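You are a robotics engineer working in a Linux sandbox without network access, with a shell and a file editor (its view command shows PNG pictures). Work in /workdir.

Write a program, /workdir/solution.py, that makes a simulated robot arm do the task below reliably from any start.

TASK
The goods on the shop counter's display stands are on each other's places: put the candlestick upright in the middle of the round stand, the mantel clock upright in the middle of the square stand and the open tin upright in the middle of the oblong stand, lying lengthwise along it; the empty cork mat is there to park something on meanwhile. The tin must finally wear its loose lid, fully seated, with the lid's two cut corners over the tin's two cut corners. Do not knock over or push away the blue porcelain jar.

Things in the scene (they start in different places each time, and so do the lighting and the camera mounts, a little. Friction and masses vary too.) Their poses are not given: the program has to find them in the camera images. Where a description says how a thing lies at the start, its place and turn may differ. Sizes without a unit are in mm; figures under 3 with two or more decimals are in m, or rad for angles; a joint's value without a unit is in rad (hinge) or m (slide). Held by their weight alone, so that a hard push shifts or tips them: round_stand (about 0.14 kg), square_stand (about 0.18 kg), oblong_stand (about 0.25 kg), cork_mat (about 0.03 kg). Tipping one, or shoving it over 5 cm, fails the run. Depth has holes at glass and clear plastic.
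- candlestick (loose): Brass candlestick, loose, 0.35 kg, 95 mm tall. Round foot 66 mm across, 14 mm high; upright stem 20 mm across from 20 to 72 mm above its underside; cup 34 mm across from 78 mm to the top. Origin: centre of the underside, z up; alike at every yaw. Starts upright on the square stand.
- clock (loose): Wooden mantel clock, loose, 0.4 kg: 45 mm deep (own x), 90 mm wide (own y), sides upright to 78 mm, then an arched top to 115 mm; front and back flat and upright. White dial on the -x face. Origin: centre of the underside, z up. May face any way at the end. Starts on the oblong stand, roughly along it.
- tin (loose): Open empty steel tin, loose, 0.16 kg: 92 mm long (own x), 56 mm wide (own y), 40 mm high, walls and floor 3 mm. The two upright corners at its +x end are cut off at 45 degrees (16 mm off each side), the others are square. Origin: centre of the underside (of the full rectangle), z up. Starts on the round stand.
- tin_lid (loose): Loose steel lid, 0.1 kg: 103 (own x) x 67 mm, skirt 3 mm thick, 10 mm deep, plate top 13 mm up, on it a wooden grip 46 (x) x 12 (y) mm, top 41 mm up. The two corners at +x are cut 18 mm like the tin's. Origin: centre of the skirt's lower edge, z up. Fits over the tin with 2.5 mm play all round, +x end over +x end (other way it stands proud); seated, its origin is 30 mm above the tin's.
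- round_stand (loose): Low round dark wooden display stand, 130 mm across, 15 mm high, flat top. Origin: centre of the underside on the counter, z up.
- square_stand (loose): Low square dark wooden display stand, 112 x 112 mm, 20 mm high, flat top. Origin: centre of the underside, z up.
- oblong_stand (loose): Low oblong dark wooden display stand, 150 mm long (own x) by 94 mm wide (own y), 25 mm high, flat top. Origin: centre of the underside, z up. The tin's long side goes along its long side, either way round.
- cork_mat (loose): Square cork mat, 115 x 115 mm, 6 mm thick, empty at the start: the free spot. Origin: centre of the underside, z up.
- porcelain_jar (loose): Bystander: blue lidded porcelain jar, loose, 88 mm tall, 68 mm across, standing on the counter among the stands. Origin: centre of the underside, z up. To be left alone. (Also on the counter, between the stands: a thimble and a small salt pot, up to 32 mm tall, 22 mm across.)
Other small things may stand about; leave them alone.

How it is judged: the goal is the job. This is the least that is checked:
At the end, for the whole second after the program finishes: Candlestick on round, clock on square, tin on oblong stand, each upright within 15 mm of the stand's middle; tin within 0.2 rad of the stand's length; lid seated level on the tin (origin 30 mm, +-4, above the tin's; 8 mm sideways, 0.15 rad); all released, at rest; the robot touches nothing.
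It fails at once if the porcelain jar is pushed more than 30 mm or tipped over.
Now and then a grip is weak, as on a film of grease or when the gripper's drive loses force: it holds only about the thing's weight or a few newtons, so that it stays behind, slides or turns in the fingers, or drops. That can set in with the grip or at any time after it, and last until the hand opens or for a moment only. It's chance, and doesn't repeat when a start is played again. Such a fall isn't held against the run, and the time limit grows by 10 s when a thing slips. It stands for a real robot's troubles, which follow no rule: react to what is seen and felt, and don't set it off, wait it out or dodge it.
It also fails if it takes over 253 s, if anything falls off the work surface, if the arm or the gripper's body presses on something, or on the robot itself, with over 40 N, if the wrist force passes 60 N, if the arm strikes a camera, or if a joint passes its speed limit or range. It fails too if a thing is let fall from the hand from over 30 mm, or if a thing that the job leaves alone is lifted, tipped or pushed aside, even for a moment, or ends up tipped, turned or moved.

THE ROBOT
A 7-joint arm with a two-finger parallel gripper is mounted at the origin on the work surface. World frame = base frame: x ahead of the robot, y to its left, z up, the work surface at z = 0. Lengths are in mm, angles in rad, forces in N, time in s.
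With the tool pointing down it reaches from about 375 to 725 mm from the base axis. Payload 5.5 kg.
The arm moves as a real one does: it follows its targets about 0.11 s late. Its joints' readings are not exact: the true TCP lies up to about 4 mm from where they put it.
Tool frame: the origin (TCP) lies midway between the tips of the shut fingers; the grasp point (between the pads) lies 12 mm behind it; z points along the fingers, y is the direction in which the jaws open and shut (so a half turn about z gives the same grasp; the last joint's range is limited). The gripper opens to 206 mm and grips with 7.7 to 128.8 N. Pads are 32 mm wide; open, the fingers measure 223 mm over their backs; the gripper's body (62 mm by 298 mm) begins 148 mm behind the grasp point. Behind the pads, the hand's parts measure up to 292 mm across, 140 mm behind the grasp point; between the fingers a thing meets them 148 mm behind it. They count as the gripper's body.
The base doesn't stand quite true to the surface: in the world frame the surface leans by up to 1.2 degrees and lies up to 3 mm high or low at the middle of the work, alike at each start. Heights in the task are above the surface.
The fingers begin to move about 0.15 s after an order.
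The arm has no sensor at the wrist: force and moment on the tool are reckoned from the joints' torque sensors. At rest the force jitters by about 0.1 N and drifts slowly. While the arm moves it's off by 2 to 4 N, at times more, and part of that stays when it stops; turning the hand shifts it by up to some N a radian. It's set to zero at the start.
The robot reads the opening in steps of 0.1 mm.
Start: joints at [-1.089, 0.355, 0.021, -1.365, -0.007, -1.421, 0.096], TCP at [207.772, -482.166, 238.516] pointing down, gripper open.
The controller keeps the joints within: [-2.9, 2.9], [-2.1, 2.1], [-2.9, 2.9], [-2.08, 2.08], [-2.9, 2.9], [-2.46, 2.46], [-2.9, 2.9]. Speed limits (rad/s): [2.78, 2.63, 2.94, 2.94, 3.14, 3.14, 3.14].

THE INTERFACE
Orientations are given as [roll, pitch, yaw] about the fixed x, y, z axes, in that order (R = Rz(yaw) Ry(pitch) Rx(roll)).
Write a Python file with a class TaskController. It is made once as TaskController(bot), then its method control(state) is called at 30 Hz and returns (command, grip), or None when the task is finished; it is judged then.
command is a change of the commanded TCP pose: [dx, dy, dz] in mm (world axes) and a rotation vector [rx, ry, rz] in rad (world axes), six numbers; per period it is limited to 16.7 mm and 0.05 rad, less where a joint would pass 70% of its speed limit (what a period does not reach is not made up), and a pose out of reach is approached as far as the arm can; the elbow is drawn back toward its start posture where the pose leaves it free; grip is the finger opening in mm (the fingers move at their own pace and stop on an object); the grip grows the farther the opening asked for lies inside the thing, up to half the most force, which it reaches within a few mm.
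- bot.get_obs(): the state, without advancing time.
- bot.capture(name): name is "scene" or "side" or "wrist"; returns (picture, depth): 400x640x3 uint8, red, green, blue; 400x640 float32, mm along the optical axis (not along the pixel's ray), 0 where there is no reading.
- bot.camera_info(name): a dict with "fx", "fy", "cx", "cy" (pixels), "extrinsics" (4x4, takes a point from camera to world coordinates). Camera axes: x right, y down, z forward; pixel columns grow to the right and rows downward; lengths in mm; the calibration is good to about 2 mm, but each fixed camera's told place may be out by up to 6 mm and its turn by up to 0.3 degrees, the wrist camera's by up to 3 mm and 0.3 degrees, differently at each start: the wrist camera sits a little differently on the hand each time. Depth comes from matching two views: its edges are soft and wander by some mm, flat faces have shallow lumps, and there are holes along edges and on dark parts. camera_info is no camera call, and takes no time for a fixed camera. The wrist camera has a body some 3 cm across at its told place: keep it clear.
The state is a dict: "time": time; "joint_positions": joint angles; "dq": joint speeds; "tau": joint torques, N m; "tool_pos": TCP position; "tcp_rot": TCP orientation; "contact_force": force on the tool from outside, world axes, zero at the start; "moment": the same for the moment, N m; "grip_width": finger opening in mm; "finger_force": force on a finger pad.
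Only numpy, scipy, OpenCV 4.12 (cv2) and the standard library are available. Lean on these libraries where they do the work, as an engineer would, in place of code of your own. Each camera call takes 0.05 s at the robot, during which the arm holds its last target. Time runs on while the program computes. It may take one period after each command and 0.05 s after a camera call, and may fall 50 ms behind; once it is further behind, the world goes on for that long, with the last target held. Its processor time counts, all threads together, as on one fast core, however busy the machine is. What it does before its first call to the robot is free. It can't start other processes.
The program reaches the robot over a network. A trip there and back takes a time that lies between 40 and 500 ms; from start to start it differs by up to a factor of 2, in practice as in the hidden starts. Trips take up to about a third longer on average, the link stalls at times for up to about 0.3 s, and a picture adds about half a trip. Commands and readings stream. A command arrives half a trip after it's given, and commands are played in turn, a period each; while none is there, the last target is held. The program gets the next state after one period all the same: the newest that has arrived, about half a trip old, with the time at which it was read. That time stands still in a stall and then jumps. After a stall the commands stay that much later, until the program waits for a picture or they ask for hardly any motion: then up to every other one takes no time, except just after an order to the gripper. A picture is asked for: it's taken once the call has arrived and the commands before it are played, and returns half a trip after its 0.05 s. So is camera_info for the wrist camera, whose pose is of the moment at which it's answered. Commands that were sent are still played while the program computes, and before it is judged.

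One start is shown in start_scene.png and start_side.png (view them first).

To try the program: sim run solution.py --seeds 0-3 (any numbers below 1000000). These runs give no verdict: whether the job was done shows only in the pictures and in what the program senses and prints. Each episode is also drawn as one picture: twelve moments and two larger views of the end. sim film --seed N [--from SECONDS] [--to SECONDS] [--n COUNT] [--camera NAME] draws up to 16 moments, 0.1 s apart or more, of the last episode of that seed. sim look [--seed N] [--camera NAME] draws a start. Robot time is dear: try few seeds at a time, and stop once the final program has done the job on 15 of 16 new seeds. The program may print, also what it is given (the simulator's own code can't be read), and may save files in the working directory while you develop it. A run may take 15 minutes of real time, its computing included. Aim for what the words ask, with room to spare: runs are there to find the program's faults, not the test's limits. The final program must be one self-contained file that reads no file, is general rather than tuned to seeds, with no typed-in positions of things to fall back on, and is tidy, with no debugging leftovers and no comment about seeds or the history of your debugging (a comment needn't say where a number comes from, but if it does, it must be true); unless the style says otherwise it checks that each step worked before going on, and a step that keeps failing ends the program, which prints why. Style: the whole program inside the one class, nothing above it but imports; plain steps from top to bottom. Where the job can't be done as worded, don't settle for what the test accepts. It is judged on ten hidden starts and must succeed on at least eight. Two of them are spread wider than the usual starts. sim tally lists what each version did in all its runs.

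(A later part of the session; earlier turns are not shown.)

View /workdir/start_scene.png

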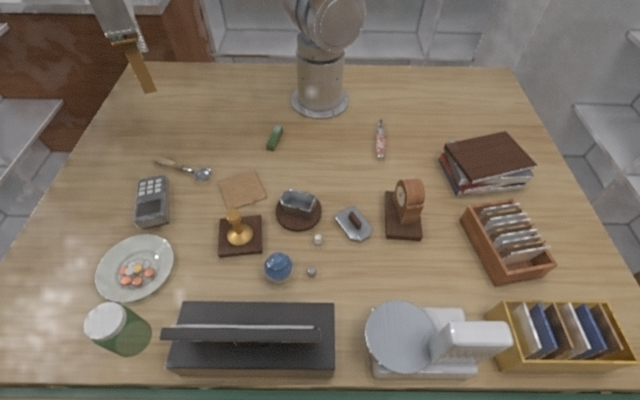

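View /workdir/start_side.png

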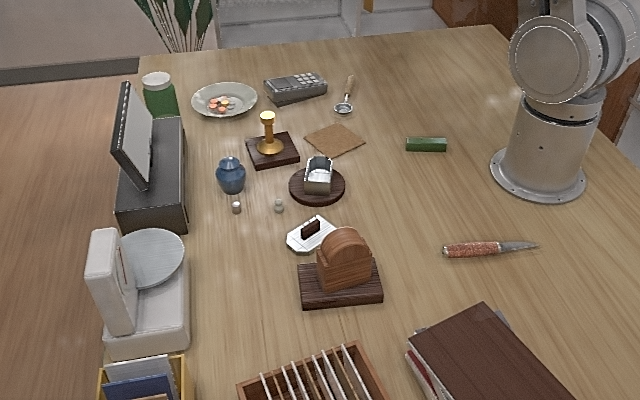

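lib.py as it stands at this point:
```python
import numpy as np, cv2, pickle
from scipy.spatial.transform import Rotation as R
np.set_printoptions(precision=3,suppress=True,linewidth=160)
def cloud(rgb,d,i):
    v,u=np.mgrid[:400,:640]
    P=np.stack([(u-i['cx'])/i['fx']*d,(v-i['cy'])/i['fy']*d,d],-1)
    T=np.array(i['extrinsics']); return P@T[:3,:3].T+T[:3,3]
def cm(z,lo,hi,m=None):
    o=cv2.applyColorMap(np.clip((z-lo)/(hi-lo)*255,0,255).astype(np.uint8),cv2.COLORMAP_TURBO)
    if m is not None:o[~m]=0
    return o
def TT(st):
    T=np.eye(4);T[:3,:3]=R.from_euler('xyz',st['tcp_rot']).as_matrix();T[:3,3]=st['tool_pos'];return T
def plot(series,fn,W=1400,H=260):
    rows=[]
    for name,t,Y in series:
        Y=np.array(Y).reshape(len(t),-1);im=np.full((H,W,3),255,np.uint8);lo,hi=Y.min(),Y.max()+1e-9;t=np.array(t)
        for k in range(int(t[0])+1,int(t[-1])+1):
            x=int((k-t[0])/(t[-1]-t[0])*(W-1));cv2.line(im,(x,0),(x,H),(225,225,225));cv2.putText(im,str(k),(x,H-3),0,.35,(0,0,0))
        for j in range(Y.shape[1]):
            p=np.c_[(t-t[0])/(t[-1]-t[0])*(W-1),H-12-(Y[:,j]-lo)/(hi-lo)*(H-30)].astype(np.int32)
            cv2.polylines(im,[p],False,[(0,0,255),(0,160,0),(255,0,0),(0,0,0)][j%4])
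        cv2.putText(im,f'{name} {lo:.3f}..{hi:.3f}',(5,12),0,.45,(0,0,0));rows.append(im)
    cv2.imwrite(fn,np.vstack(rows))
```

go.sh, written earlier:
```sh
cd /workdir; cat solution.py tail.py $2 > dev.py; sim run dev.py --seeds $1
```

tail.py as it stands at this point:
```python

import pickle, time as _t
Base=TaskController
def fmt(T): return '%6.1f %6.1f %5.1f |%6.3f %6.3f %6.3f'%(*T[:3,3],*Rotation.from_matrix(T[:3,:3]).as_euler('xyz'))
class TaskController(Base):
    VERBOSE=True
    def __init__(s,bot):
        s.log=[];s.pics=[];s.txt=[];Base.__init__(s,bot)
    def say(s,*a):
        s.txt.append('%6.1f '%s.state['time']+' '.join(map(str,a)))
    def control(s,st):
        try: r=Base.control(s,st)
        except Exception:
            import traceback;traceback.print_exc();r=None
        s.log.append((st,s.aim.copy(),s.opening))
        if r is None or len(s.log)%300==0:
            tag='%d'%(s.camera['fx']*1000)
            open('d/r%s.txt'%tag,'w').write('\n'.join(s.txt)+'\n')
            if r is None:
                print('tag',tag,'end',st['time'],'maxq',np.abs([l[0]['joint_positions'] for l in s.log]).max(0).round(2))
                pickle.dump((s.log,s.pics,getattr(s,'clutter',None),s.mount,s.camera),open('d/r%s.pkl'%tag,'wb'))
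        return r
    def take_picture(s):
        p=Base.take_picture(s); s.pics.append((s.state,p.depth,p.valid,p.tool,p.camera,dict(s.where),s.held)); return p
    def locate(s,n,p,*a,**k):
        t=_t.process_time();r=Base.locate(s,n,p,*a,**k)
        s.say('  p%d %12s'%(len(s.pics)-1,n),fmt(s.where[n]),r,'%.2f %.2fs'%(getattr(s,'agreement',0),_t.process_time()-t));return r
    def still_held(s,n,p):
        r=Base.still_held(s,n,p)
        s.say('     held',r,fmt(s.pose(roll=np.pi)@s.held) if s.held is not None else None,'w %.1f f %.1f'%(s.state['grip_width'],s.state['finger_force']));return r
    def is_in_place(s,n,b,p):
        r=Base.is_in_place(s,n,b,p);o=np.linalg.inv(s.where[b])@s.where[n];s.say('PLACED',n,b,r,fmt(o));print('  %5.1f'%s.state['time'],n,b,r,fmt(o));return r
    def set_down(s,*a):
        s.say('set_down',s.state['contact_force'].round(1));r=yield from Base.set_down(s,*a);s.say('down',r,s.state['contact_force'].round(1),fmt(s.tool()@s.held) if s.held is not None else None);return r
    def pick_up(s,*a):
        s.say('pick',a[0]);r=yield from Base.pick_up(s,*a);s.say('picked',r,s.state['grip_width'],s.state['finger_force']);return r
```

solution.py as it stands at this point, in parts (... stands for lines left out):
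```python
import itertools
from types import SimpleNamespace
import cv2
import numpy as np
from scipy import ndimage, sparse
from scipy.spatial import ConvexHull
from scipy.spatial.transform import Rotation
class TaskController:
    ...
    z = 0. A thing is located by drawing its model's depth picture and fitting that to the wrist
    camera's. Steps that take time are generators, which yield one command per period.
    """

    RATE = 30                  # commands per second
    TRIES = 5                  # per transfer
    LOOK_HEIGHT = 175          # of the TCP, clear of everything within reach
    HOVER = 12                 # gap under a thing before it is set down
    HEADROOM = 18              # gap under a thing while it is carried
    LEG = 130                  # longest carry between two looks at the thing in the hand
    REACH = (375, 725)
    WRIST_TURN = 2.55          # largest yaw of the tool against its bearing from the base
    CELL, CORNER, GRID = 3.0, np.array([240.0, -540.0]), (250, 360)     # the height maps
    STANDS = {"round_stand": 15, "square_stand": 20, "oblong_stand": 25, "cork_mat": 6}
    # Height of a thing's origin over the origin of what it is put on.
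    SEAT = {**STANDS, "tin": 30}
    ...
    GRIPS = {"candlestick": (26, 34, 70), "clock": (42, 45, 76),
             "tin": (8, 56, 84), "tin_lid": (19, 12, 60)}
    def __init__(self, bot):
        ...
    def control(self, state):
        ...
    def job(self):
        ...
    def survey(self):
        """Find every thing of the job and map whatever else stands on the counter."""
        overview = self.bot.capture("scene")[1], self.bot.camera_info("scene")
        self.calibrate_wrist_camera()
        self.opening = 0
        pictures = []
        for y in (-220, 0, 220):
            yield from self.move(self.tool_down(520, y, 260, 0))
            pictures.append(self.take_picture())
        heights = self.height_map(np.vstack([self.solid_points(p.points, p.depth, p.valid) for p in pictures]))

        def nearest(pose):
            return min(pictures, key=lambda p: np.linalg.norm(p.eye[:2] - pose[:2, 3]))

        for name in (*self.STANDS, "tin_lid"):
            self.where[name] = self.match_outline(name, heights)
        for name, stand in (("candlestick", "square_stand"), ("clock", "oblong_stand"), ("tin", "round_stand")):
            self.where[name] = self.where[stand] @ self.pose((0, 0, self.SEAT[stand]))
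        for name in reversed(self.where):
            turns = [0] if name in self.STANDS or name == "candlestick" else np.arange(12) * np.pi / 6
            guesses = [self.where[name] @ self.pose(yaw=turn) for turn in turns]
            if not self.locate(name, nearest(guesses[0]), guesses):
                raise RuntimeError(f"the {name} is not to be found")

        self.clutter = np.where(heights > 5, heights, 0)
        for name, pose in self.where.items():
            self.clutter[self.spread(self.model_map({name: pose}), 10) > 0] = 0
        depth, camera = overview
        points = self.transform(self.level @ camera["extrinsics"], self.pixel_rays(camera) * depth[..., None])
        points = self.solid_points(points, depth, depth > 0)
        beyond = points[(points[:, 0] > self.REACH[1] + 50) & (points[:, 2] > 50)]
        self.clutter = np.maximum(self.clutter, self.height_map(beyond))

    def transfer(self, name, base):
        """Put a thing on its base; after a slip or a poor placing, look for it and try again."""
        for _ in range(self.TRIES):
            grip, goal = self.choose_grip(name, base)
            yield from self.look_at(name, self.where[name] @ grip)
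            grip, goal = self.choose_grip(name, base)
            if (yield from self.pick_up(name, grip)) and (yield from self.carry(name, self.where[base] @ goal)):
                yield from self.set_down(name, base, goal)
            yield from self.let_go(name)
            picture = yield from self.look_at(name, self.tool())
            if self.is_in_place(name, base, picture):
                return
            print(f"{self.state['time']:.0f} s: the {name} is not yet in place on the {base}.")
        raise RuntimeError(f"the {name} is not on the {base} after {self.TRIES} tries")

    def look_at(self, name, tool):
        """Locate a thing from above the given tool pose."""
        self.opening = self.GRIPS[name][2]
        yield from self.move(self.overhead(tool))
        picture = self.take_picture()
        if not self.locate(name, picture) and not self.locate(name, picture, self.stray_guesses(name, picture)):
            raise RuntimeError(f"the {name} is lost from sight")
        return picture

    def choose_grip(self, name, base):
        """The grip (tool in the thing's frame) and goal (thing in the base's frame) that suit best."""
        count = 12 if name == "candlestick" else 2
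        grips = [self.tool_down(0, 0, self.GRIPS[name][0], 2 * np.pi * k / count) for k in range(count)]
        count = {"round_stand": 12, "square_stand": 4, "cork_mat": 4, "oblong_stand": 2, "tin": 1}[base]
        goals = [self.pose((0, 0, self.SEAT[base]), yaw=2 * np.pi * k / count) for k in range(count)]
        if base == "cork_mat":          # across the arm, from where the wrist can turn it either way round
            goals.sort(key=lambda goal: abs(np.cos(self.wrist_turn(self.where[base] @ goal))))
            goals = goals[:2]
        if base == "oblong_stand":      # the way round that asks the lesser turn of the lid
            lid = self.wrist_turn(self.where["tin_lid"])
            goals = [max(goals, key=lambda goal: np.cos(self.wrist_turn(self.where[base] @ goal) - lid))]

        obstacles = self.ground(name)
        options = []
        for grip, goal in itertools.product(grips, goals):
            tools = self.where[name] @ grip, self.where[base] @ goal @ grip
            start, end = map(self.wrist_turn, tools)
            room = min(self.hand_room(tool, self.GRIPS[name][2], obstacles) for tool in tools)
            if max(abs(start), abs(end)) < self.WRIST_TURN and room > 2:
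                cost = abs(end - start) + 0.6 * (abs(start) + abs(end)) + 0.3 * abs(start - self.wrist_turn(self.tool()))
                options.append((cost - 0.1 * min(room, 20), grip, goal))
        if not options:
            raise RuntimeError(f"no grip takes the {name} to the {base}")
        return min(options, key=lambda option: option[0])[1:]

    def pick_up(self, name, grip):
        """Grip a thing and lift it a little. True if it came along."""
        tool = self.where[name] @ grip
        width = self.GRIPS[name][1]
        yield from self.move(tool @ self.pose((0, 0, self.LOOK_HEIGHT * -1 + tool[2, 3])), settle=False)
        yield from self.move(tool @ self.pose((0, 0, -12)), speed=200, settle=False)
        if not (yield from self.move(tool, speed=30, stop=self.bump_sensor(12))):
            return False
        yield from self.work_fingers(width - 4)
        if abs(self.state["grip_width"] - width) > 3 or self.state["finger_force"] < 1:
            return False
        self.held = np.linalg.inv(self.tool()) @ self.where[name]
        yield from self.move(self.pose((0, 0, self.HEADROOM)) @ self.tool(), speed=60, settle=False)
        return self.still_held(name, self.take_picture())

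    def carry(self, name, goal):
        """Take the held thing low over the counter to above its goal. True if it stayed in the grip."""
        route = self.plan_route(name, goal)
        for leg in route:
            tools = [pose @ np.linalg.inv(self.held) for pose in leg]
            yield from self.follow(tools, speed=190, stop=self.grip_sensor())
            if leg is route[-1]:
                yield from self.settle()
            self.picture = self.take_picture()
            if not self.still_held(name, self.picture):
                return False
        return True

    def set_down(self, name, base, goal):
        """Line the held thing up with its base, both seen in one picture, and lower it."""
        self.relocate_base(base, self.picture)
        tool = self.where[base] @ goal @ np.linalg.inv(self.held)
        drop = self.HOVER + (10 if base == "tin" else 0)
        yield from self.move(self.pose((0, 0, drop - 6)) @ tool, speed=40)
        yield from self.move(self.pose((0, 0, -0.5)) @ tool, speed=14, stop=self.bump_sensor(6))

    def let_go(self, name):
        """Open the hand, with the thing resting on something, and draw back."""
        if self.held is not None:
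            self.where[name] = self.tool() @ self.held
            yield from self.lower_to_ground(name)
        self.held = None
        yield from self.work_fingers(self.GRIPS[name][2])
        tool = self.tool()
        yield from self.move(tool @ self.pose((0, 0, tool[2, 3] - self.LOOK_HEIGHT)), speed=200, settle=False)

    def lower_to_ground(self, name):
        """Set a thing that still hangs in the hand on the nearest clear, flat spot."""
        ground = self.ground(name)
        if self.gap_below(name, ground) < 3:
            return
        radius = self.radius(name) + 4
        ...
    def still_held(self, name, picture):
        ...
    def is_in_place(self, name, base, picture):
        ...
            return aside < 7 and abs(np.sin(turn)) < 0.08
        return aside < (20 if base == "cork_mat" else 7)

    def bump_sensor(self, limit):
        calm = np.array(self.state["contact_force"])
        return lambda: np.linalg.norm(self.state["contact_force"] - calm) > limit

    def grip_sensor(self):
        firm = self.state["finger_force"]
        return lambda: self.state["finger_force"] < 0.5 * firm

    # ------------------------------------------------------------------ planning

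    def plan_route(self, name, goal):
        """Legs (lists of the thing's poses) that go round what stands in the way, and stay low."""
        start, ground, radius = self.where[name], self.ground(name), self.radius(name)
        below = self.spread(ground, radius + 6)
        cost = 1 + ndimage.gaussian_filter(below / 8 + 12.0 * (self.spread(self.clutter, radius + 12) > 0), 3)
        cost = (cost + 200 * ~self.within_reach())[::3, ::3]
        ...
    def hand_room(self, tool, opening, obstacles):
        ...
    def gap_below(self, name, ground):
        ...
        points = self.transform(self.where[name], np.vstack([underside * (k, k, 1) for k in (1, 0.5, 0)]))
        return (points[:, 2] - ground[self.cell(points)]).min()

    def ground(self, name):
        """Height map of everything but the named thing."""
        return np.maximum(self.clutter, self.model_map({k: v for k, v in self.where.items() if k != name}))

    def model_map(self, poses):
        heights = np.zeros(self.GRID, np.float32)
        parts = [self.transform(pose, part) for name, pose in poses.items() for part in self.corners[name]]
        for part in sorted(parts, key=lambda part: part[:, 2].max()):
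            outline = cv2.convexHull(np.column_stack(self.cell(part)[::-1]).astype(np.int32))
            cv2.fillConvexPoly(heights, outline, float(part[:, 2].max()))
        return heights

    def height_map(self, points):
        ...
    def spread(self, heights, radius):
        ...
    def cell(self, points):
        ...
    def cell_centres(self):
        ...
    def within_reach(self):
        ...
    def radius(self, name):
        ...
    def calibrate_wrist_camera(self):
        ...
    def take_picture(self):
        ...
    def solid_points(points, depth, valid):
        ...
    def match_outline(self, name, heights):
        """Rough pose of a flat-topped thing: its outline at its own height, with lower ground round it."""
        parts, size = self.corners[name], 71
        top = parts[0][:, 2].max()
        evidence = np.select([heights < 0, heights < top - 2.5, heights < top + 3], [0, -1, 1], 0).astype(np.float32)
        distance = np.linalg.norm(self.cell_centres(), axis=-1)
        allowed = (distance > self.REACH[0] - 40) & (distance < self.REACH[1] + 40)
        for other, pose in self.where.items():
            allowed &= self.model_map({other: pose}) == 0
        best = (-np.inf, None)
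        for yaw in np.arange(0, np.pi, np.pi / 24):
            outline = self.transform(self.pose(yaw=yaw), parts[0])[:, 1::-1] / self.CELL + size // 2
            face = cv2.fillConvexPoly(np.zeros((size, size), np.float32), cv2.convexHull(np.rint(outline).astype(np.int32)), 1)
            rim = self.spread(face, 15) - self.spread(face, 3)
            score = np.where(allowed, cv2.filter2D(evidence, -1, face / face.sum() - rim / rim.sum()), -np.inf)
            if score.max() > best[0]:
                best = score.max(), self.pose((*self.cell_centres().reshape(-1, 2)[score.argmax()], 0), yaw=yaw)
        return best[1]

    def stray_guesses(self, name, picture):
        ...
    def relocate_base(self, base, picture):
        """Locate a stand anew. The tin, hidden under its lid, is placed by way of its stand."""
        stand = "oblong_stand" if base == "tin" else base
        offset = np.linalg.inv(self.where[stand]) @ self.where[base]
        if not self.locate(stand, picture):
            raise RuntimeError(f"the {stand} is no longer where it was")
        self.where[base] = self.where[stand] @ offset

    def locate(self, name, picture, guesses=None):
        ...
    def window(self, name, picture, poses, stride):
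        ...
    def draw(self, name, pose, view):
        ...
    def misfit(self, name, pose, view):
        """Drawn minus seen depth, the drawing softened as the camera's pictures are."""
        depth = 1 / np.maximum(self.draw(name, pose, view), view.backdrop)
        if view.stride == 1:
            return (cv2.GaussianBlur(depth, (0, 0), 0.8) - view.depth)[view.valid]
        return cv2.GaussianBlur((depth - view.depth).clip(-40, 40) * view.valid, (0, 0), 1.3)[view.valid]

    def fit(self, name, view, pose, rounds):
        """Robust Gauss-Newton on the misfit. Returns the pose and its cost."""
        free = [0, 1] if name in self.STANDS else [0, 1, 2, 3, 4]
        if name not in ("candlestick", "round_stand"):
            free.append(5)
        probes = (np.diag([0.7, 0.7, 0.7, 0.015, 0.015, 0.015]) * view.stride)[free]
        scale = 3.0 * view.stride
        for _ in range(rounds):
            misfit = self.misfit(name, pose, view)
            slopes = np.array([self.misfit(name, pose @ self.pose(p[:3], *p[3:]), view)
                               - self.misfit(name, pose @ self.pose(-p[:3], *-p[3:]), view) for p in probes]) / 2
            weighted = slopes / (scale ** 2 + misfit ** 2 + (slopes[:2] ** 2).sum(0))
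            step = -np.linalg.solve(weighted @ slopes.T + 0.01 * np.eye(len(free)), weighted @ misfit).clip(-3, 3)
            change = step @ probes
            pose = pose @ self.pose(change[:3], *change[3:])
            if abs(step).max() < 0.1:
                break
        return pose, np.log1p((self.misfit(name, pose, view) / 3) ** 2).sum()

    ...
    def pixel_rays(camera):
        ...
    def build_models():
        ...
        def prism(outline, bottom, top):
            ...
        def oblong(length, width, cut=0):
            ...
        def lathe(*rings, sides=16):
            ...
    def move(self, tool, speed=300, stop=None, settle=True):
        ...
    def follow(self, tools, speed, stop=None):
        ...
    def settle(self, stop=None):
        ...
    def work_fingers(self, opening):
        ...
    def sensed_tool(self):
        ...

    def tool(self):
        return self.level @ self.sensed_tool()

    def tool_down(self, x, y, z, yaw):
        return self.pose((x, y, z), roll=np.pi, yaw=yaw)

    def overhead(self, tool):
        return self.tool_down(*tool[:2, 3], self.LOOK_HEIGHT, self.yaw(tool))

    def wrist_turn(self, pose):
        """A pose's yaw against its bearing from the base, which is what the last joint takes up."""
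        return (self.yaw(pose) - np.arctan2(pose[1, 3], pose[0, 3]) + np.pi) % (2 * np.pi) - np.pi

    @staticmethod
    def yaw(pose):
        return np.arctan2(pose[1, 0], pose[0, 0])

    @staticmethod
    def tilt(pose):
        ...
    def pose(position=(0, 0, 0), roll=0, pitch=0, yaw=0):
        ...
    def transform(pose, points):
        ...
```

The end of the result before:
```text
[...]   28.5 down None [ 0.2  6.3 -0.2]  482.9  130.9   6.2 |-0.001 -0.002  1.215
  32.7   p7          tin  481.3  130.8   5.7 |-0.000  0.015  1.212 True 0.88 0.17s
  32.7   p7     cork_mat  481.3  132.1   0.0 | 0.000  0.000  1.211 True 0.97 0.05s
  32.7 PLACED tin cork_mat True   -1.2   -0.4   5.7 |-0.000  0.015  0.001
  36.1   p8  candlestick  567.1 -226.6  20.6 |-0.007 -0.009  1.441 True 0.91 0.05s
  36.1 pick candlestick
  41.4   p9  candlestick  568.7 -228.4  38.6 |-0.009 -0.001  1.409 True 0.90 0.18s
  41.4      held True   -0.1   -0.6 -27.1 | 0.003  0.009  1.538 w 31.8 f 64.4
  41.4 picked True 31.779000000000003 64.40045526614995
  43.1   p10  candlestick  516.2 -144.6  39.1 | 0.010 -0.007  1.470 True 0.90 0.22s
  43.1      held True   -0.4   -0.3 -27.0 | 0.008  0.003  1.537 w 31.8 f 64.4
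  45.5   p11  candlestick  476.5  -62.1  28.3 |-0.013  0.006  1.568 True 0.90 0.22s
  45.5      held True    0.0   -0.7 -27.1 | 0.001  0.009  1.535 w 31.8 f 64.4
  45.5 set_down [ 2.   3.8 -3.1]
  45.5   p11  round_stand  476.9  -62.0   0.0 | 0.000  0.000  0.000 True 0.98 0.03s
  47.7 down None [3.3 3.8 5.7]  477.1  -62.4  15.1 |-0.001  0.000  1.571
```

```bash
cd /workdir; sim film --seed 1 --from 53 --to 57.1 --n 6 --camera side;  sim film --seed 1 --from 53 --to 57.1 --n 6 --camera wrist
```

View /workdir/pics/film_4_1.png

```text
picture: /workdir/pics/part_0_1.png
picture: /workdir/pics/part_1_1.png
```

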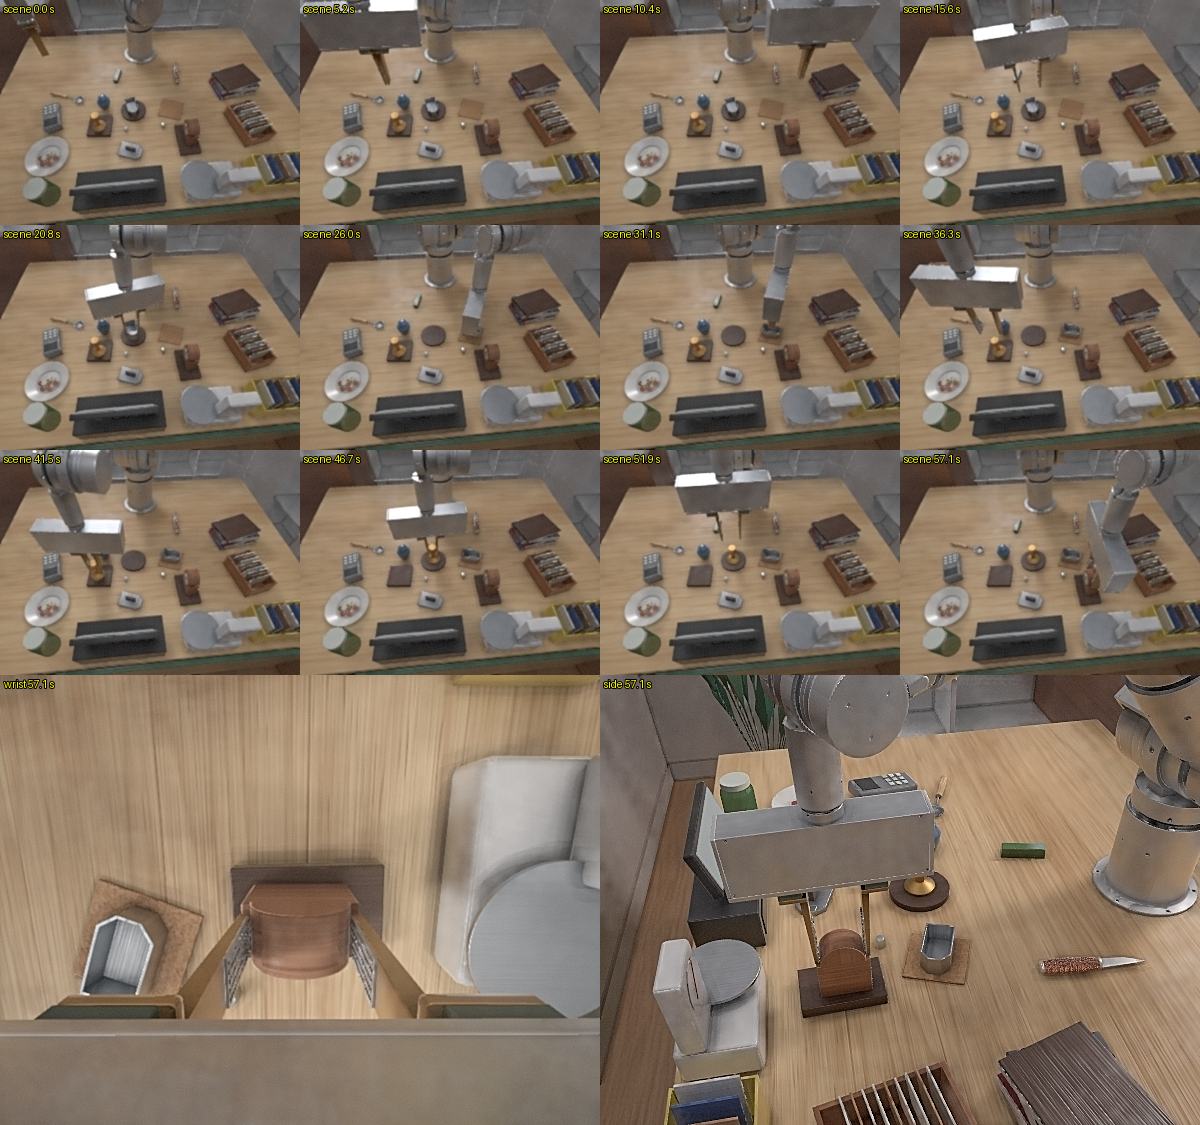

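```bash
cd /workdir; python3 - <<'E'
s=open('solution.py').read()
s=s.replace('''        grips = [self.tool_down(0, 0, self.GRIPS[name][0], 2 * np.pi * k / count) for k in range(count)]
''','''        across = np.pi / 2 if name == "clock" else 0
        grips = [self.tool_down(0, 0, self.GRIPS[name][0], across + 2 * np.pi * k / count) for k in range(count)]
''')
s=s.replace('''width) > 3 or''','''width) > 5 or''').replace("width - 4)","width - 8)")
s=s.replace('''        yield from self.move(self.pose((0, 0, drop - 6)) @ tool, speed=40)
        yield from self.move(self.pose((0, 0, -0.5)) @ tool, speed=14, stop=self.bump_sensor(6))''','''        yield from self.move(self.pose((0, 0, drop - 2)) @ tool, speed=40, settle=False)
        yield from self.move(self.pose((0, 0, -1)) @ tool, speed=5, stop=self.bump_sensor(6))''')
open('solution.py','w').write(s)
s=open('tail.py').read()
s=s.replace("if r is None or len(s.log)%300==0:","if r is None or len(s.log)%30==0:")
open('tail.py','w').write(s)
E
rm d/r*; sh go.sh 1; cat d/r*.txt | tail -n +28
```

```text
seed 1: stopped at 137.94 s: the force at the wrist passed 60 N (137.94 s, 3.27 s of it while the program computed)
  peaks (forces smoothed over 0.04 s; joint_speed as a share of its limit): {'wrist_N': 60.31, 'joint_speed': 0.34}
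  printed:
    22 s: the tin has slipped in the hand.
       27.1 tin cork_mat False -188.1  -61.8  14.8 | 0.014  0.005 -0.969
    27 s: the tin is not yet in place on the cork_mat.
       46.7 tin cork_mat True   -1.1    0.1   5.8 | 0.021  0.007  0.010
       67.0 candlestick round_stand True   -0.0   -0.0  15.6 |-0.011 -0.006  1.571
       90.8 clock square_stand True   -1.8    0.3  19.5 | 0.010  0.008  0.020
      112.8 tin oblong_stand True   -0.5    0.3  24.8 |-0.028 -0.003 -3.128
seed 1 drawn, picture: /workdir/pics/film_5_1.png
1 run
  39.2   p11          tin  482.9  133.4  18.9 | 0.000 -0.002  1.218 True 0.92 0.53s
  39.2      held True    1.1    0.4  -8.3 | 0.006 -0.005  0.001 w 55.7 f 64.4
  39.2 set_down [-0.5  6.8 -2. ]
  39.2   p11     cork_mat  481.9  131.3   0.0 | 0.000  0.000  1.212 True 0.88 0.06s
  42.6 down None [-1.8  6.8  3.9]  482.1  130.9   5.8 | 0.000 -0.001  1.212
  46.7   p12          tin  481.2  131.3   5.8 | 0.021  0.007  1.226 True 0.88 0.13s
  46.7   p12     cork_mat  481.6  132.3   0.0 | 0.000  0.000  1.216 True 0.97 0.04s
  46.7 PLACED tin cork_mat True   -1.1    0.1   5.8 | 0.021  0.007  0.010
  50.4   p13  candlestick  567.3 -226.8  20.6 |-0.008 -0.001  1.441 True 0.90 0.09s
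  50.4 pick candlestick
  55.6   p14  candlestick  568.2 -228.4  38.8 |-0.004  0.002  1.441 True 0.89 0.20s
  55.6      held True   -0.7   -0.4 -26.8 | 0.010  0.003  1.571 w 31.8 f 64.4
  55.6 picked True 31.779000000000003 64.40054517003546
  56.8   p15  candlestick  541.2 -184.3  33.6 |-0.012 -0.026  1.464 True 0.89 0.27s
  56.8      held True    0.5    1.6 -29.7 |-0.009 -0.023  1.571 w 31.8 f 64.4
  60.0   p16  candlestick  475.4  -63.3  30.4 | 0.013  0.021  1.565 True 0.90 0.22s
  60.0      held True   -0.4    0.1 -29.4 | 0.003  0.001  1.564 w 31.8 f 64.4
  60.0 set_down [ 1.7  4.  -3.7]
  60.0   p16  round_stand  476.6  -62.6   0.0 | 0.000  0.000  0.000 True 0.97 0.04s
  63.2 down None [-0.5  6.8 17.3]  476.7  -63.0  15.0 |-0.001  0.000  1.571
  67.0   p17  candlestick  477.2  -61.7  15.6 |-0.011 -0.006  1.571 True 0.92 0.08s
  67.0   p17  round_stand  477.2  -61.7   0.0 | 0.000  0.000  0.000 True 0.96 0.02s
  67.0 PLACED candlestick round_stand True   -0.0   -0.0  15.6 |-0.011 -0.006  1.571
  70.4   p18        clock  658.6  180.2  24.6 |-0.001  0.043  1.590 True 0.90 0.11s
  70.4 pick clock
  75.3   p19        clock  660.2  180.0  42.4 | 0.003  0.058  1.589 True 0.95 0.22s
  75.3      held True    0.8   -1.3 -41.4 | 0.007  0.014  1.569 w 44.8 f 64.2
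  75.3 picked True 44.833 64.17688780697063
  77.1   p20        clock  680.5   72.1  34.9 | 0.003 -0.022  1.554 True 0.93 0.20s
  77.1      held True    0.6    0.7 -41.3 | 0.008 -0.009  1.569 w 44.8 f 64.2
  79.0   p21        clock  682.0  -47.8  60.9 |-0.005  0.015  1.516 True 0.93 0.25s
  79.0      held True    0.5   -0.3 -41.3 | 0.009  0.005  1.562 w 44.8 f 64.2
  80.8   p22        clock  662.1 -162.3  46.0 | 0.014 -0.012  1.510 True 0.93 0.26s
  80.8      held True    0.5    0.2 -41.3 | 0.011 -0.006  1.579 w 44.8 f 64.2
  83.9   p23        clock  557.5 -223.7  34.6 |-0.014 -0.009  1.472 True 0.94 0.27s
  83.9      held True    0.7    1.2 -41.3 | 0.007 -0.014  1.570 w 44.8 f 64.2
  83.9 set_down [ 2.3  4.  -5. ]
  83.9   p23 square_stand  556.9 -225.4   0.0 | 0.000  0.000  1.490 True 0.93 0.04s
  87.0 down None [1.1 4.6 1.1]  557.1 -225.9  20.1 |-0.001  0.000  1.490
  90.8   p24        clock  556.4 -226.5  19.5 | 0.010  0.008  1.501 True 0.90 0.10s
  90.8   p24 square_stand  556.9 -224.7   0.0 | 0.000  0.000  1.481 True 0.91 0.04s
  90.8 PLACED clock square_stand True   -1.8    0.3  19.5 | 0.010  0.008  0.020
  95.3   p25          tin  482.6  133.1   6.0 | 0.002  0.013  1.216 True 0.90 0.16s
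  95.3 pick tin
 100.4   p26          tin  483.9  132.7  24.3 |-0.003 -0.002  1.216 True 0.93 0.56s
 100.4      held True    0.4    0.1  -7.5 |-0.005 -0.016 -3.141 w 55.7 f 64.4
 100.4 picked True 55.747 64.37732934951782
 102.6   p27          tin  573.4  176.9  43.6 | 0.007  0.004  2.245 True 0.92 0.50s
 102.6      held True    0.4   -0.1  -7.6 | 0.002 -0.012 -3.133 w 55.7 f 64.4
 105.7   p28          tin  664.2  177.5  37.8 |-0.008  0.004 -3.113 True 0.91 0.60s
 105.7      held True    0.3    0.2  -7.7 |-0.010 -0.012 -3.141 w 55.7 f 64.4
 105.7 set_down [ 0.7  4.4 -2.3]
 105.7   p28 oblong_stand  665.9  177.0   0.0 | 0.000  0.000  0.032 True 0.83 0.05s
 109.0 down None [-0.2  3.9  5.9]  666.0  176.6  24.8 | 0.000  0.001 -3.110
 112.8   p29          tin  665.5  177.9  24.8 |-0.028 -0.003 -3.095 True 0.88 0.18s
 112.8   p29 oblong_stand  666.0  177.6   0.0 | 0.000  0.000  0.033 True 0.88 0.04s
 112.8 PLACED tin oblong_stand True   -0.5    0.3  24.8 |-0.028 -0.003 -3.128
 116.5   p30      tin_lid  700.8  -80.3  -0.2 | 0.006 -0.000  1.223 True 0.96 0.07s
 116.5 pick tin_lid
 122.3   p31      tin_lid  702.0  -82.6  18.3 | 0.002  0.002  1.219 True 0.93 0.21s
 122.3      held True    1.4    0.1 -19.8 | 0.000  0.002  3.137 w 11.8 f 64.4
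 122.3 picked True 11.77 64.3907618522644
 124.0   p32      tin_lid  687.9   -1.3  17.3 | 0.003 -0.004  1.889 True 0.94 0.25s
 124.0      held True    1.3    0.2 -19.8 |-0.006  0.002 -3.140 w 11.8 f 64.4
 125.9   p33      tin_lid  681.1   90.3  85.5 |-0.010  0.008  2.562 True 0.92 0.28s
 125.9      held True    1.3    0.2 -19.7 |-0.004  0.001  3.139 w 11.8 f 64.4
 128.8   p34      tin_lid  666.2  176.7  78.5 | 0.002 -0.006 -3.097 True 0.92 0.28s
 128.8      held True    1.3    0.2 -19.5 |-0.006 -0.003  3.137 w 11.8 f 64.4
 128.8 set_down [ 2.1  4.1 -1.2]
 128.8   p34 oblong_stand  665.4  177.1   0.0 | 0.000  0.000  0.035 True 0.85 0.04s
 133.9 down None [0.7 4.9 5. ]  665.3  176.1  55.2 |-0.028 -0.002 -3.093
 136.2   p35      tin_lid  665.5   60.5  52.3 | 0.005 -0.006 -3.095 True 0.91 0.36s
 136.2      held True    1.2    0.6 -19.5 |-0.001 -0.004  3.136 w 11.8 f 64.4
```

```bash
cd /workdir; cat d/r*.txt | sed -n 9,28p; cat > pl.py <<'E'
from lib import *
import sys
log=pickle.load(open('d/r%s.pkl'%sys.argv[1],'rb'))[0]
a,b=map(float,sys.argv[2:4]);log=[l for l in log if a<l[0]['time']<b]
t=[l[0]['time'] for l in log];g=lambda k:np.array([l[0][k] for l in log])
aim=np.array([l[1][:3,3] for l in log])
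plot([('z',t,np.c_[g('tool_pos')[:,2],aim[:,2]]),('err',t,np.clip(g('tool_pos')-aim,-4,4)),('F',t,g('contact_force')),('w,f',t,np.c_[g('grip_width'),g('finger_force'),[l[2] for l in log]])],'m.png')
E
ls d
```

View /workdir/pics/film_5_1.png

```text
  15.4   p3          tin  474.0  -67.8  14.9 | 0.011  0.003  0.240 True 0.87 0.19s
  15.4 pick tin
  20.8   p4          tin  476.6  -67.9  32.8 |-0.003 -0.007  0.223 True 0.91 0.45s
  20.8      held True    1.0   -0.2  -8.3 |-0.015 -0.006 -0.016 w 56.0 f 63.9
  20.8 picked True 55.961 63.875269216659945
  21.8   p5          tin  474.5  -65.3  29.2 | 0.004 -0.024  0.258 True 0.92 0.47s
  21.8      held False    1.4   -0.1 -13.3 |-0.009 -0.028  0.001 w 55.7 f 64.4
  22.7   p6          tin  476.6  -65.6  30.8 | 0.018 -0.005  0.261 True 0.91 0.50s
  22.7      held True    1.5    0.3 -13.2 | 0.007 -0.028  0.003 w 55.7 f 64.4
  27.1   p7          tin  476.1  -64.3  14.8 | 0.014  0.005  0.253 True 0.89 0.23s
  27.1   p7     cork_mat  482.3  133.6   0.0 | 0.000  0.000  1.222 True 1.00 0.02s
  27.1 PLACED tin cork_mat False -188.1  -61.8  14.8 | 0.014  0.005 -0.969
  29.4   p8          tin  476.1  -65.1  14.7 |-0.007  0.004  0.259 True 0.89 0.19s
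  29.4 pick tin
  34.7   p9          tin  478.1  -64.7  32.6 |-0.002 -0.007  0.263 True 0.93 0.64s
  34.7      held True    1.0    0.3  -8.3 | 0.003 -0.007  0.005 w 55.7 f 64.4
  34.7 picked True 55.747 64.37592029571533
  36.5   p10          tin  473.5   36.2  34.5 | 0.003 -0.000  0.764 True 0.92 0.48s
  36.5      held True    1.0    0.2  -8.4 | 0.004 -0.007  0.004 w 55.7 f 64.4
  39.2   p11          tin  482.9  133.4  18.9 | 0.000 -0.002  1.218 True 0.92 0.53s
p0.pkl
r312592.txt
s331248.pkl
s331265.pkl
```

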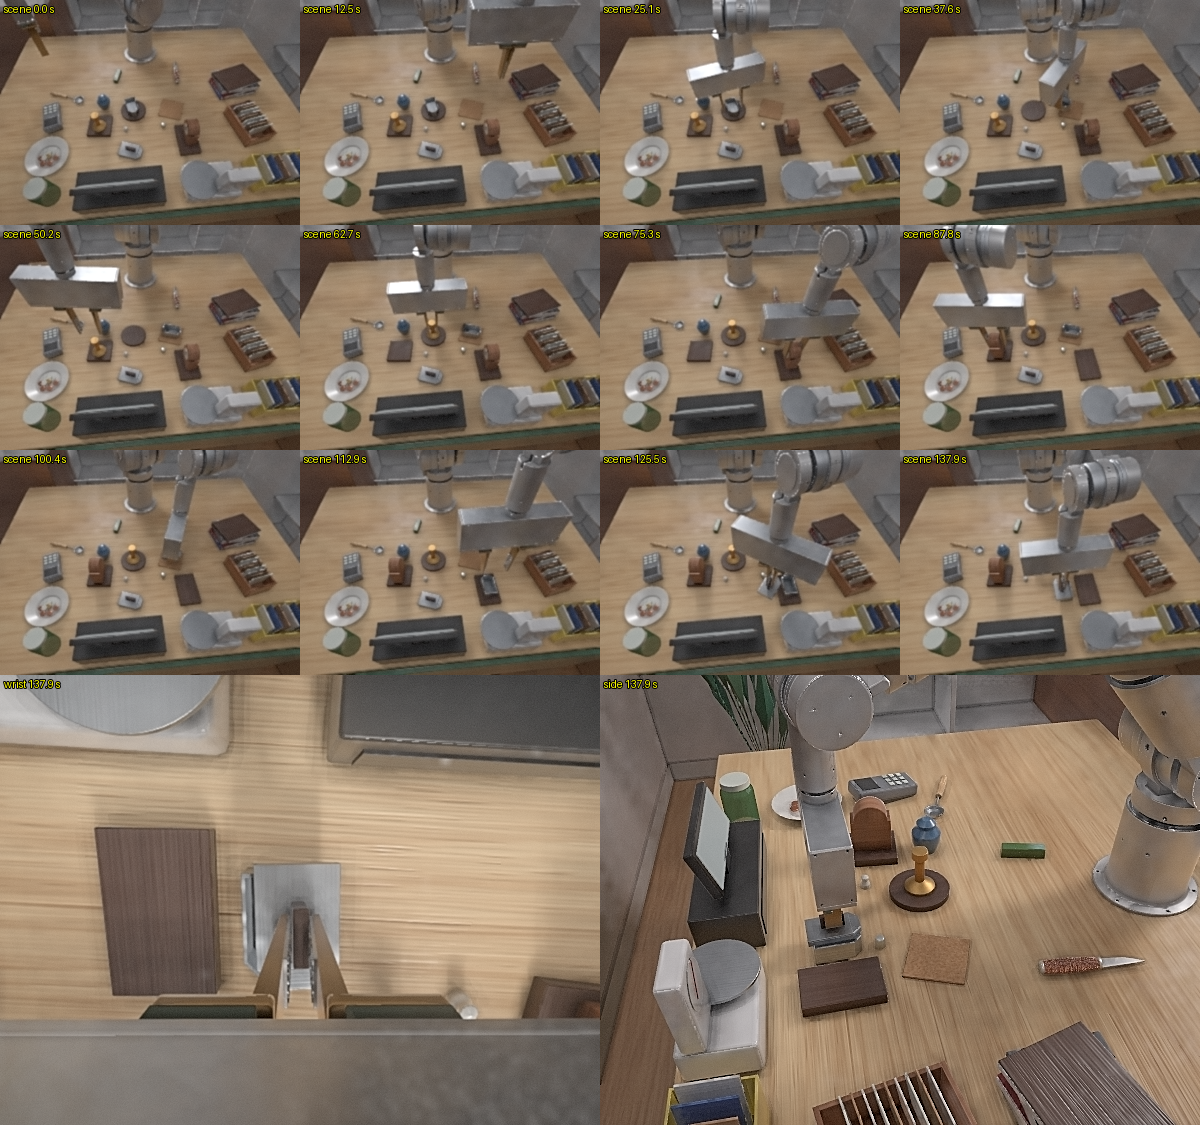

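```bash
cd /workdir; cat > ed.py <<'E'
import re
def edit(pairs=(),funcs=()):
    s=open('solution.py').read()
    for a,b in pairs:
        assert s.count(a)==1,(s.count(a),a)
        s=s.replace(a,b)
    for name,body in funcs:
        m=re.search(r'    def %s\(.*?\n\n(?=    (def |@|# ---))'%name,s,re.S); assert m,name
        s=s[:m.start()]+(body.strip('\n')+'\n\n' if body else '')+s[m.end():]
    open('solution.py','w').write(s)
E
python3 - <<'E'
from ed import edit
edit(pairs=[
('''            if not self.locate(name, nearest(guesses[0]), guesses):''','''            if not self.locate(name, nearest(guesses[0]), guesses, upright=True):'''),
('for name in reversed(self.where):','for name in self.where:'),
('    HOVER = 12 ','    HOVER = 10 '),
('''    HEADROOM =''','''    CREEP = 5                  # mm/s where contact may come: the arm is stiff and the link slow
    HEADROOM ='''),
('''        parts = [self.transform(pose, part) for name, pose in poses.items() for part in self.corners[name]]
''','''        parts = [self.transform(pose, part) for name, pose in poses.items()
                 for part in ([np.vstack(self.corners[name])] if name == "tin" else self.corners[name])]
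'''),
('''    def model_map(self, poses):
''','''    def model_map(self, poses):
        """Height map of things at the given poses, the open tin counted as solid."""
'''),
('''    def fit(self, name, view, pose, rounds):''','''    def fit(self, name, view, pose, rounds, upright):'''),
('''[0, 1] if name in self.STANDS else [0, 1, 2, 3, 4]''','''[0, 1] if name in self.STANDS else [0, 1, 2] if upright else [0, 1, 2, 3, 4]'''),
('''        if not self.locate(stand, picture):''','''        if not self.locate(stand, picture, upright=True):'''),
('''        if not self.locate(name, picture) and not self.locate(name, picture, self.stray_guesses(name, picture)):
            raise RuntimeError(f"the {name} is lost from sight")
''','''        if not self.locate(name, picture) and not self.locate(name, picture, self.stray_guesses(name, picture)):
            raise RuntimeError(f"the {name} is lost from sight")
        pose = self.where[name]
        if self.tilt(pose) < 0.06:
            self.locate(name, picture, [self.pose(pose[:3, 3], yaw=self.yaw(pose))], upright=True)
'''),
('''        grips = [self.tool_down(0, 0, self.GRIPS[name][0], across + 2 * np.pi * k / count) for k in range(count)]
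''','''        grips = [self.tool_down(0, 0, self.GRIPS[name][0] + higher, across + 2 * np.pi * k / count)
                 for k in range(count) for higher in (0, 7, 14)]
'''),
('''options.append((cost - 0.1 * min(room, 20), grip, goal))''','''options.append((cost - 0.1 * min(room, 15) + 0.2 * grip[2, 3], grip, goal))'''),
],funcs=[
('transfer','''
    def transfer(self, name, base):
        """Put a thing on its base; after a slip or a poor placing, look for it and try again."""
        yield from self.look_at(name, self.where[name] @ self.choose_grip(name, base)[0])
        for _ in range(self.TRIES):
            grip, goal = self.choose_grip(name, base)
            if (yield from self.pick_up(name, grip)):
                yield from self.carry(name, base, goal)
            yield from self.let_go(name)
            picture = yield from self.look_at(name, self.tool())
            if self.is_in_place(name, base, picture):
                return
            self.report(f"the {name} is not yet in place on the {base}")
        raise RuntimeError(f"the {name} is not on the {base} after {self.TRIES} tries")
'''),
('pick_up','''
    def pick_up(self, name, grip):
        """Grip a thing and lift it a little. False if the fingers bump into something or get no firm hold."""
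        tool = self.where[name] @ grip
        if np.abs(self.overhead(tool) - self.tool())[:3, :3].max() > 0.2 or np.linalg.norm((tool - self.tool())[:2, 3]) > 12:
            yield from self.look_at(name, tool)
            tool = self.where[name] @ grip
        yield from self.move(self.drawn_back(tool), settle=False)
        yield from self.move(tool @ self.pose((0, 0, -12)), speed=200, settle=False)
        if not (yield from self.move(tool, speed=30, stop=self.bump_sensor(12))):
            return False
        width = self.GRIPS[name][1]
        yield from self.work_fingers(width - 8)
        if abs(self.state["grip_width"] - width) > 5 or self.state["finger_force"] < self.FIRM:
            self.report(f"no firm hold on the {name}")
            return False
        self.held = np.linalg.inv(self.tool()) @ self.where[name]
        yield from self.move(self.pose((0, 0, self.HEADROOM)) @ self.tool(), speed=60, settle=False)
        return True
'''),
('carry','''
    def carry(self, name, base, goal):
        """Take the held thing to its goal leg by leg, looking at it in between, and set it down.

        If it slips on the way it goes to the nearest clear spot instead, to be gripped afresh.
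        """
        target, diverted, arrived = self.where[base] @ goal, False, False
        for _ in range(20):
            picture = self.take_picture()
            hold = self.check_hold(name, picture)
            if hold != "firm":
                self.report(f"the {name} is {hold}")
            if hold == "gone" or (hold == "slipping" and self.gap_below(name) < 2):
                return
            if hold == "hidden":
                tool = self.pose((0, 0, -self.gap_below(name))) @ self.tool()
                yield from self.move(tool, speed=self.CREEP, stop=self.bump_sensor(6))
                return
            if arrived:
                if not diverted:
                    self.relocate_base(base, picture)
                    target = self.where[base] @ goal
                yield from self.set_down(name, target)
                return
            if hold == "slipping" and not diverted:
                target, diverted = self.clear_spot(name), True
            leg, last = self.plan_leg(name, target)
            tools = [pose @ np.linalg.inv(self.held) for pose in leg]
            arrived = (yield from self.follow(tools, speed=170, stop=self.grip_sensor())) and last
            if arrived:
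                yield from self.settle()
        raise RuntimeError(f"the {name} does not get to the {base}")
'''),
('set_down','''
    def set_down(self, name, target):
        """Line the held thing up over its target and lower it until it touches."""
        tool = target @ np.linalg.inv(self.held)
        gap = self.where[name][2, 3] - target[2, 3]
        yield from self.move(self.pose((0, 0, gap - 2)) @ tool, speed=40, settle=False)
        yield from self.move(self.pose((0, 0, -0.5)) @ tool, speed=self.CREEP, stop=self.bump_sensor(6))
        self.where[name] = self.tool() @ self.held
'''),
('let_go','''
    def let_go(self, name):
        self.held = None
        yield from self.work_fingers(self.GRIPS[name][2])
        yield from self.move(self.drawn_back(self.tool()), speed=200, settle=False)

    def report(self, event):
        print(f"{self.state['time']:.0f} s: {event}.")
'''),
('lower_to_ground',''),
('still_held','''
    def check_hold(self, name, picture):
        """Locate the thing in the hand, and say whether it is firm, slipping, hidden or gone."""
        before = self.held
        self.where[name] = picture.tool @ before
        if self.state["grip_width"] < self.opening + 1:
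            return "gone"
        slid = [self.pose((0, 0, -drop)) @ self.where[name] for drop in (0, 12, 24, 36)]
        if not self.locate(name, picture, slid) and not self.locate(name, picture, self.stray_guesses(name, picture)):
            return "hidden"
        self.held = np.linalg.inv(picture.tool) @ self.where[name]
        shift = np.linalg.inv(before) @ self.held
        moved = abs(shift[2, 3]) > 6 or self.tilt(shift) > 0.1
        return "slipping" if moved or self.state["finger_force"] < self.FIRM else "firm"
'''),
('grip_sensor','''
    def grip_sensor(self):
        force, width = self.state["finger_force"], self.state["grip_width"]
        return lambda: self.state["finger_force"] < min(force, self.FIRM) - 3 or abs(self.state["grip_width"] - width) > 1.5
'''),
('plan_route','''
    def plan_leg(self, name, target):
        """The held thing's poses for the next leg towards its target, and whether that is the last."""
        start, ground, in_hand = self.where[name], self.ground(name), np.linalg.inv(self.held)
        path = self.plan_path(start[:2, 3], target[:2, 3], ground, self.radius(name))
        turns = np.linspace(self.wrist_turn(start @ in_hand), self.wrist_turn(target @ in_hand), len(path))
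        yaws = np.arctan2(path[:, 1], path[:, 0]) + turns
        poses = [self.pose((*xy, 0), yaw=yaw - yaws[-1] + self.yaw(target)) for xy, yaw in zip(path, yaws)]

        obstacles = self.spread(ground, 7)
        needed = np.array([max(-self.hand_room(pose @ in_hand, self.state["grip_width"], obstacles),
                               obstacles[self.model_map({name: pose}) > 0].max()) for pose in poses])
        heights = ndimage.uniform_filter1d(ndimage.maximum_filter1d(needed, 7), 5, mode="nearest") + self.HEADROOM
        for pose, z in zip(poses, heights):
            pose[2, 3] = z
        hover = max(target[2, 3], ground[self.model_map({name: target}) > 0].max()) + self.HOVER
        poses.append(self.pose((*target[:2, 3], hover), yaw=self.yaw(target)))

        legs = int(np.linalg.norm(np.diff(path, axis=0), axis=1).sum() / self.LEG) + 1
        return poses[:len(poses) // legs], legs == 1

    def plan_path(self, start, end, ground, radius):
        """The cheapest way over the counter for a disc: round the bystanders and over low ground."""
        cost = self.spread(ground, radius + 6) / 8 + 12.0 * (self.spread(self.clutter, radius + 12) > 0)
        cost = (1 + ndimage.gaussian_filter(cost, 3) + 200 * ~self.within_reach())[::3, ::3]
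        index = np.arange(cost.size).reshape(cost.shape)
        links = [(index[1:], index[:-1], 1), (index[:, 1:], index[:, :-1], 1),
                 (index[1:, 1:], index[:-1, :-1], 2 ** 0.5), (index[1:, :-1], index[:-1, 1:], 2 ** 0.5)]
        graph = sum(sparse.coo_array(((cost.flat[a.ravel()] + cost.flat[b.ravel()]) * length, (a.ravel(), b.ravel())),
                                     shape=(cost.size, cost.size)) for a, b, length in links)
        centres = self.cell_centres()[::3, ::3].reshape(-1, 2)
        first, last = (np.linalg.norm(centres - xy, axis=1).argmin() for xy in (start, end))
        onward = sparse.csgraph.dijkstra(graph, directed=False, indices=last, return_predecessors=True)[1]
        nodes = [first]
        while nodes[-1] != last:
            nodes.append(onward[nodes[-1]])
        path = np.vstack([start, centres[nodes[1:-1]], end])
        path[1:-1] = ndimage.gaussian_filter1d(path, 1.2, axis=0, mode="nearest")[1:-1]
        return path

    def clear_spot(self, name):
        """The nearest pose in which a thing stands on level ground with room round it."""
        ground, yaw = self.ground(name), self.yaw(self.where[name])
        footprint = self.spread(self.footprint(name, yaw), 6).astype(np.uint8)
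        highest, lowest = cv2.dilate(ground, footprint), cv2.erode(ground, footprint)
        clear = (highest == lowest) & (highest <= max(self.STANDS.values())) & self.within_reach()
        clear &= self.spread(self.clutter, max(self.radius(name), 48) + 10) == 0
        clear &= self.spread(ground, max(self.radius(name), 48) + 10) <= max(self.STANDS.values())
        spots = np.column_stack([self.cell_centres()[clear], highest[clear]])
        return self.pose(spots[np.linalg.norm(spots[:, :2] - self.where[name][:2, 3], axis=1).argmin()], yaw=yaw)

    def footprint(self, name, yaw):
        """A thing's outline as a small map with its origin in the middle."""
        outline = self.transform(self.pose(yaw=yaw), self.corners[name][0])[:, 1::-1] / self.CELL + 35
        return cv2.fillConvexPoly(np.zeros((71, 71), np.float32), cv2.convexHull(np.rint(outline).astype(np.int32)), 1)
'''),
('gap_below','''
    def gap_below(self, name):
        underside = np.vstack([self.corners[name][0] * (k, k, 1) for k in np.linspace(0, 1, 6)])
        points = self.transform(self.where[name], underside)
        return (points[:, 2] - self.ground(name)[self.cell(points)]).min()
'''),
('locate','''
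    def locate(self, name, picture, guesses=None, upright=False):
        """Fit a thing's model to a picture, from the best of the guesses. True if they agree."""
        guesses = [self.where[name]] if guesses is None else guesses
        if not guesses:
            return False
        coarse = self.window(name, picture, guesses, 3)
        pose = min((self.fit(name, coarse, guess, 7, upright) for guess in guesses), key=lambda fit: fit[1])[0]
        fine = self.window(name, picture, [pose], 1)
        pose = self.fit(name, fine, pose, 6, upright)[0]
        shown = (self.draw(name, pose, fine) > fine.backdrop)[fine.valid]
        agreement = np.mean(abs(self.misfit(name, pose, fine)[shown]) < 4) if shown.sum() > 300 else 0
        if agreement > 0.6:
            self.where[name] = pose
        self.agreement = agreement
        return agreement > 0.6
'''),
('overhead','''
    def overhead(self, tool):
        return self.tool_down(*tool[:2, 3], self.LOOK_HEIGHT, self.yaw(tool))

    def drawn_back(self, tool):
        """A tool pose drawn back along the fingers, up to the looking height."""
        return tool @ self.pose((0, 0, (self.LOOK_HEIGHT - tool[2, 3]) / tool[2, 2]))
'''),
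])
edit(pairs=[('''        parts, size = self.corners[name], 71
        top = parts[0][:, 2].max()
''','''        top = self.corners[name][0][:, 2].max()
'''),('''            outline = self.transform(self.pose(yaw=yaw), parts[0])[:, 1::-1] / self.CELL + size // 2
            face = cv2.fillConvexPoly(np.zeros((size, size), np.float32), cv2.convexHull(np.rint(outline).astype(np.int32)), 1)
''','''            face = self.footprint(name, yaw)
'''),('''    REACH =''','''    FIRM = 35                  # least finger force of a sound grip
    REACH =''')])
s=open('tail.py').read()
s=s.replace('still_held','check_hold')
open('tail.py','w').write(s)
E
rm d/r*; sh go.sh 1-3
```

```text
seed 1: ran (123.65 s, 3.61 s of it while the program computed)
  peaks (forces smoothed over 0.04 s; joint_speed as a share of its limit): {'wrist_N': 9.47, 'joint_speed': 0.34}
  printed:
       32.2 tin cork_mat True   -0.4   -1.1   5.7 | 0.000  0.000  0.003
       51.3 candlestick round_stand True   -0.0    0.9  15.6 | 0.000  0.000  1.571
       75.3 clock square_stand True   -1.2    0.0  19.4 | 0.000  0.000  0.020
       98.0 tin oblong_stand True   -0.4   -0.1  24.6 | 0.000  0.000 -3.134
      122.0 tin_lid tin True    1.1    0.7  30.0 | 0.000  0.000  0.025
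    Done: the goods are on their stands and the lid is on the tin.
    tag 312592 end 121.4 maxq [1.09 0.9  0.42 1.82 0.28 1.6  2.23]
seed 2: ran (15.45 s, 0.5 s of it while the program computed)
  peaks (forces smoothed over 0.04 s; joint_speed as a share of its limit): {'wrist_N': 2.6, 'joint_speed': 0.19}
  printed:
    Giving up: the oblong_stand is not to be found
    tag 312592 end 12.425 maxq [1.09 0.42 0.34 1.45 0.12 1.53 0.54]
seed 3: ran (13.47 s, 0.68 s of it while the program computed)
  peaks (forces smoothed over 0.04 s; joint_speed as a share of its limit): {'wrist_N': 3.06, 'joint_speed': 0.19}
  printed:
    Giving up: the clock is not to be found
    tag 312592 end 10.6917 maxq [1.09 0.42 0.34 1.45 0.12 1.53 0.54]
seed 1 drawn, picture: /workdir/pics/film_8_1.png
seed 2 drawn, picture: /workdir/pics/film_8_2.png
seed 3 drawn, picture: /workdir/pics/film_8_3.png
3 run
```

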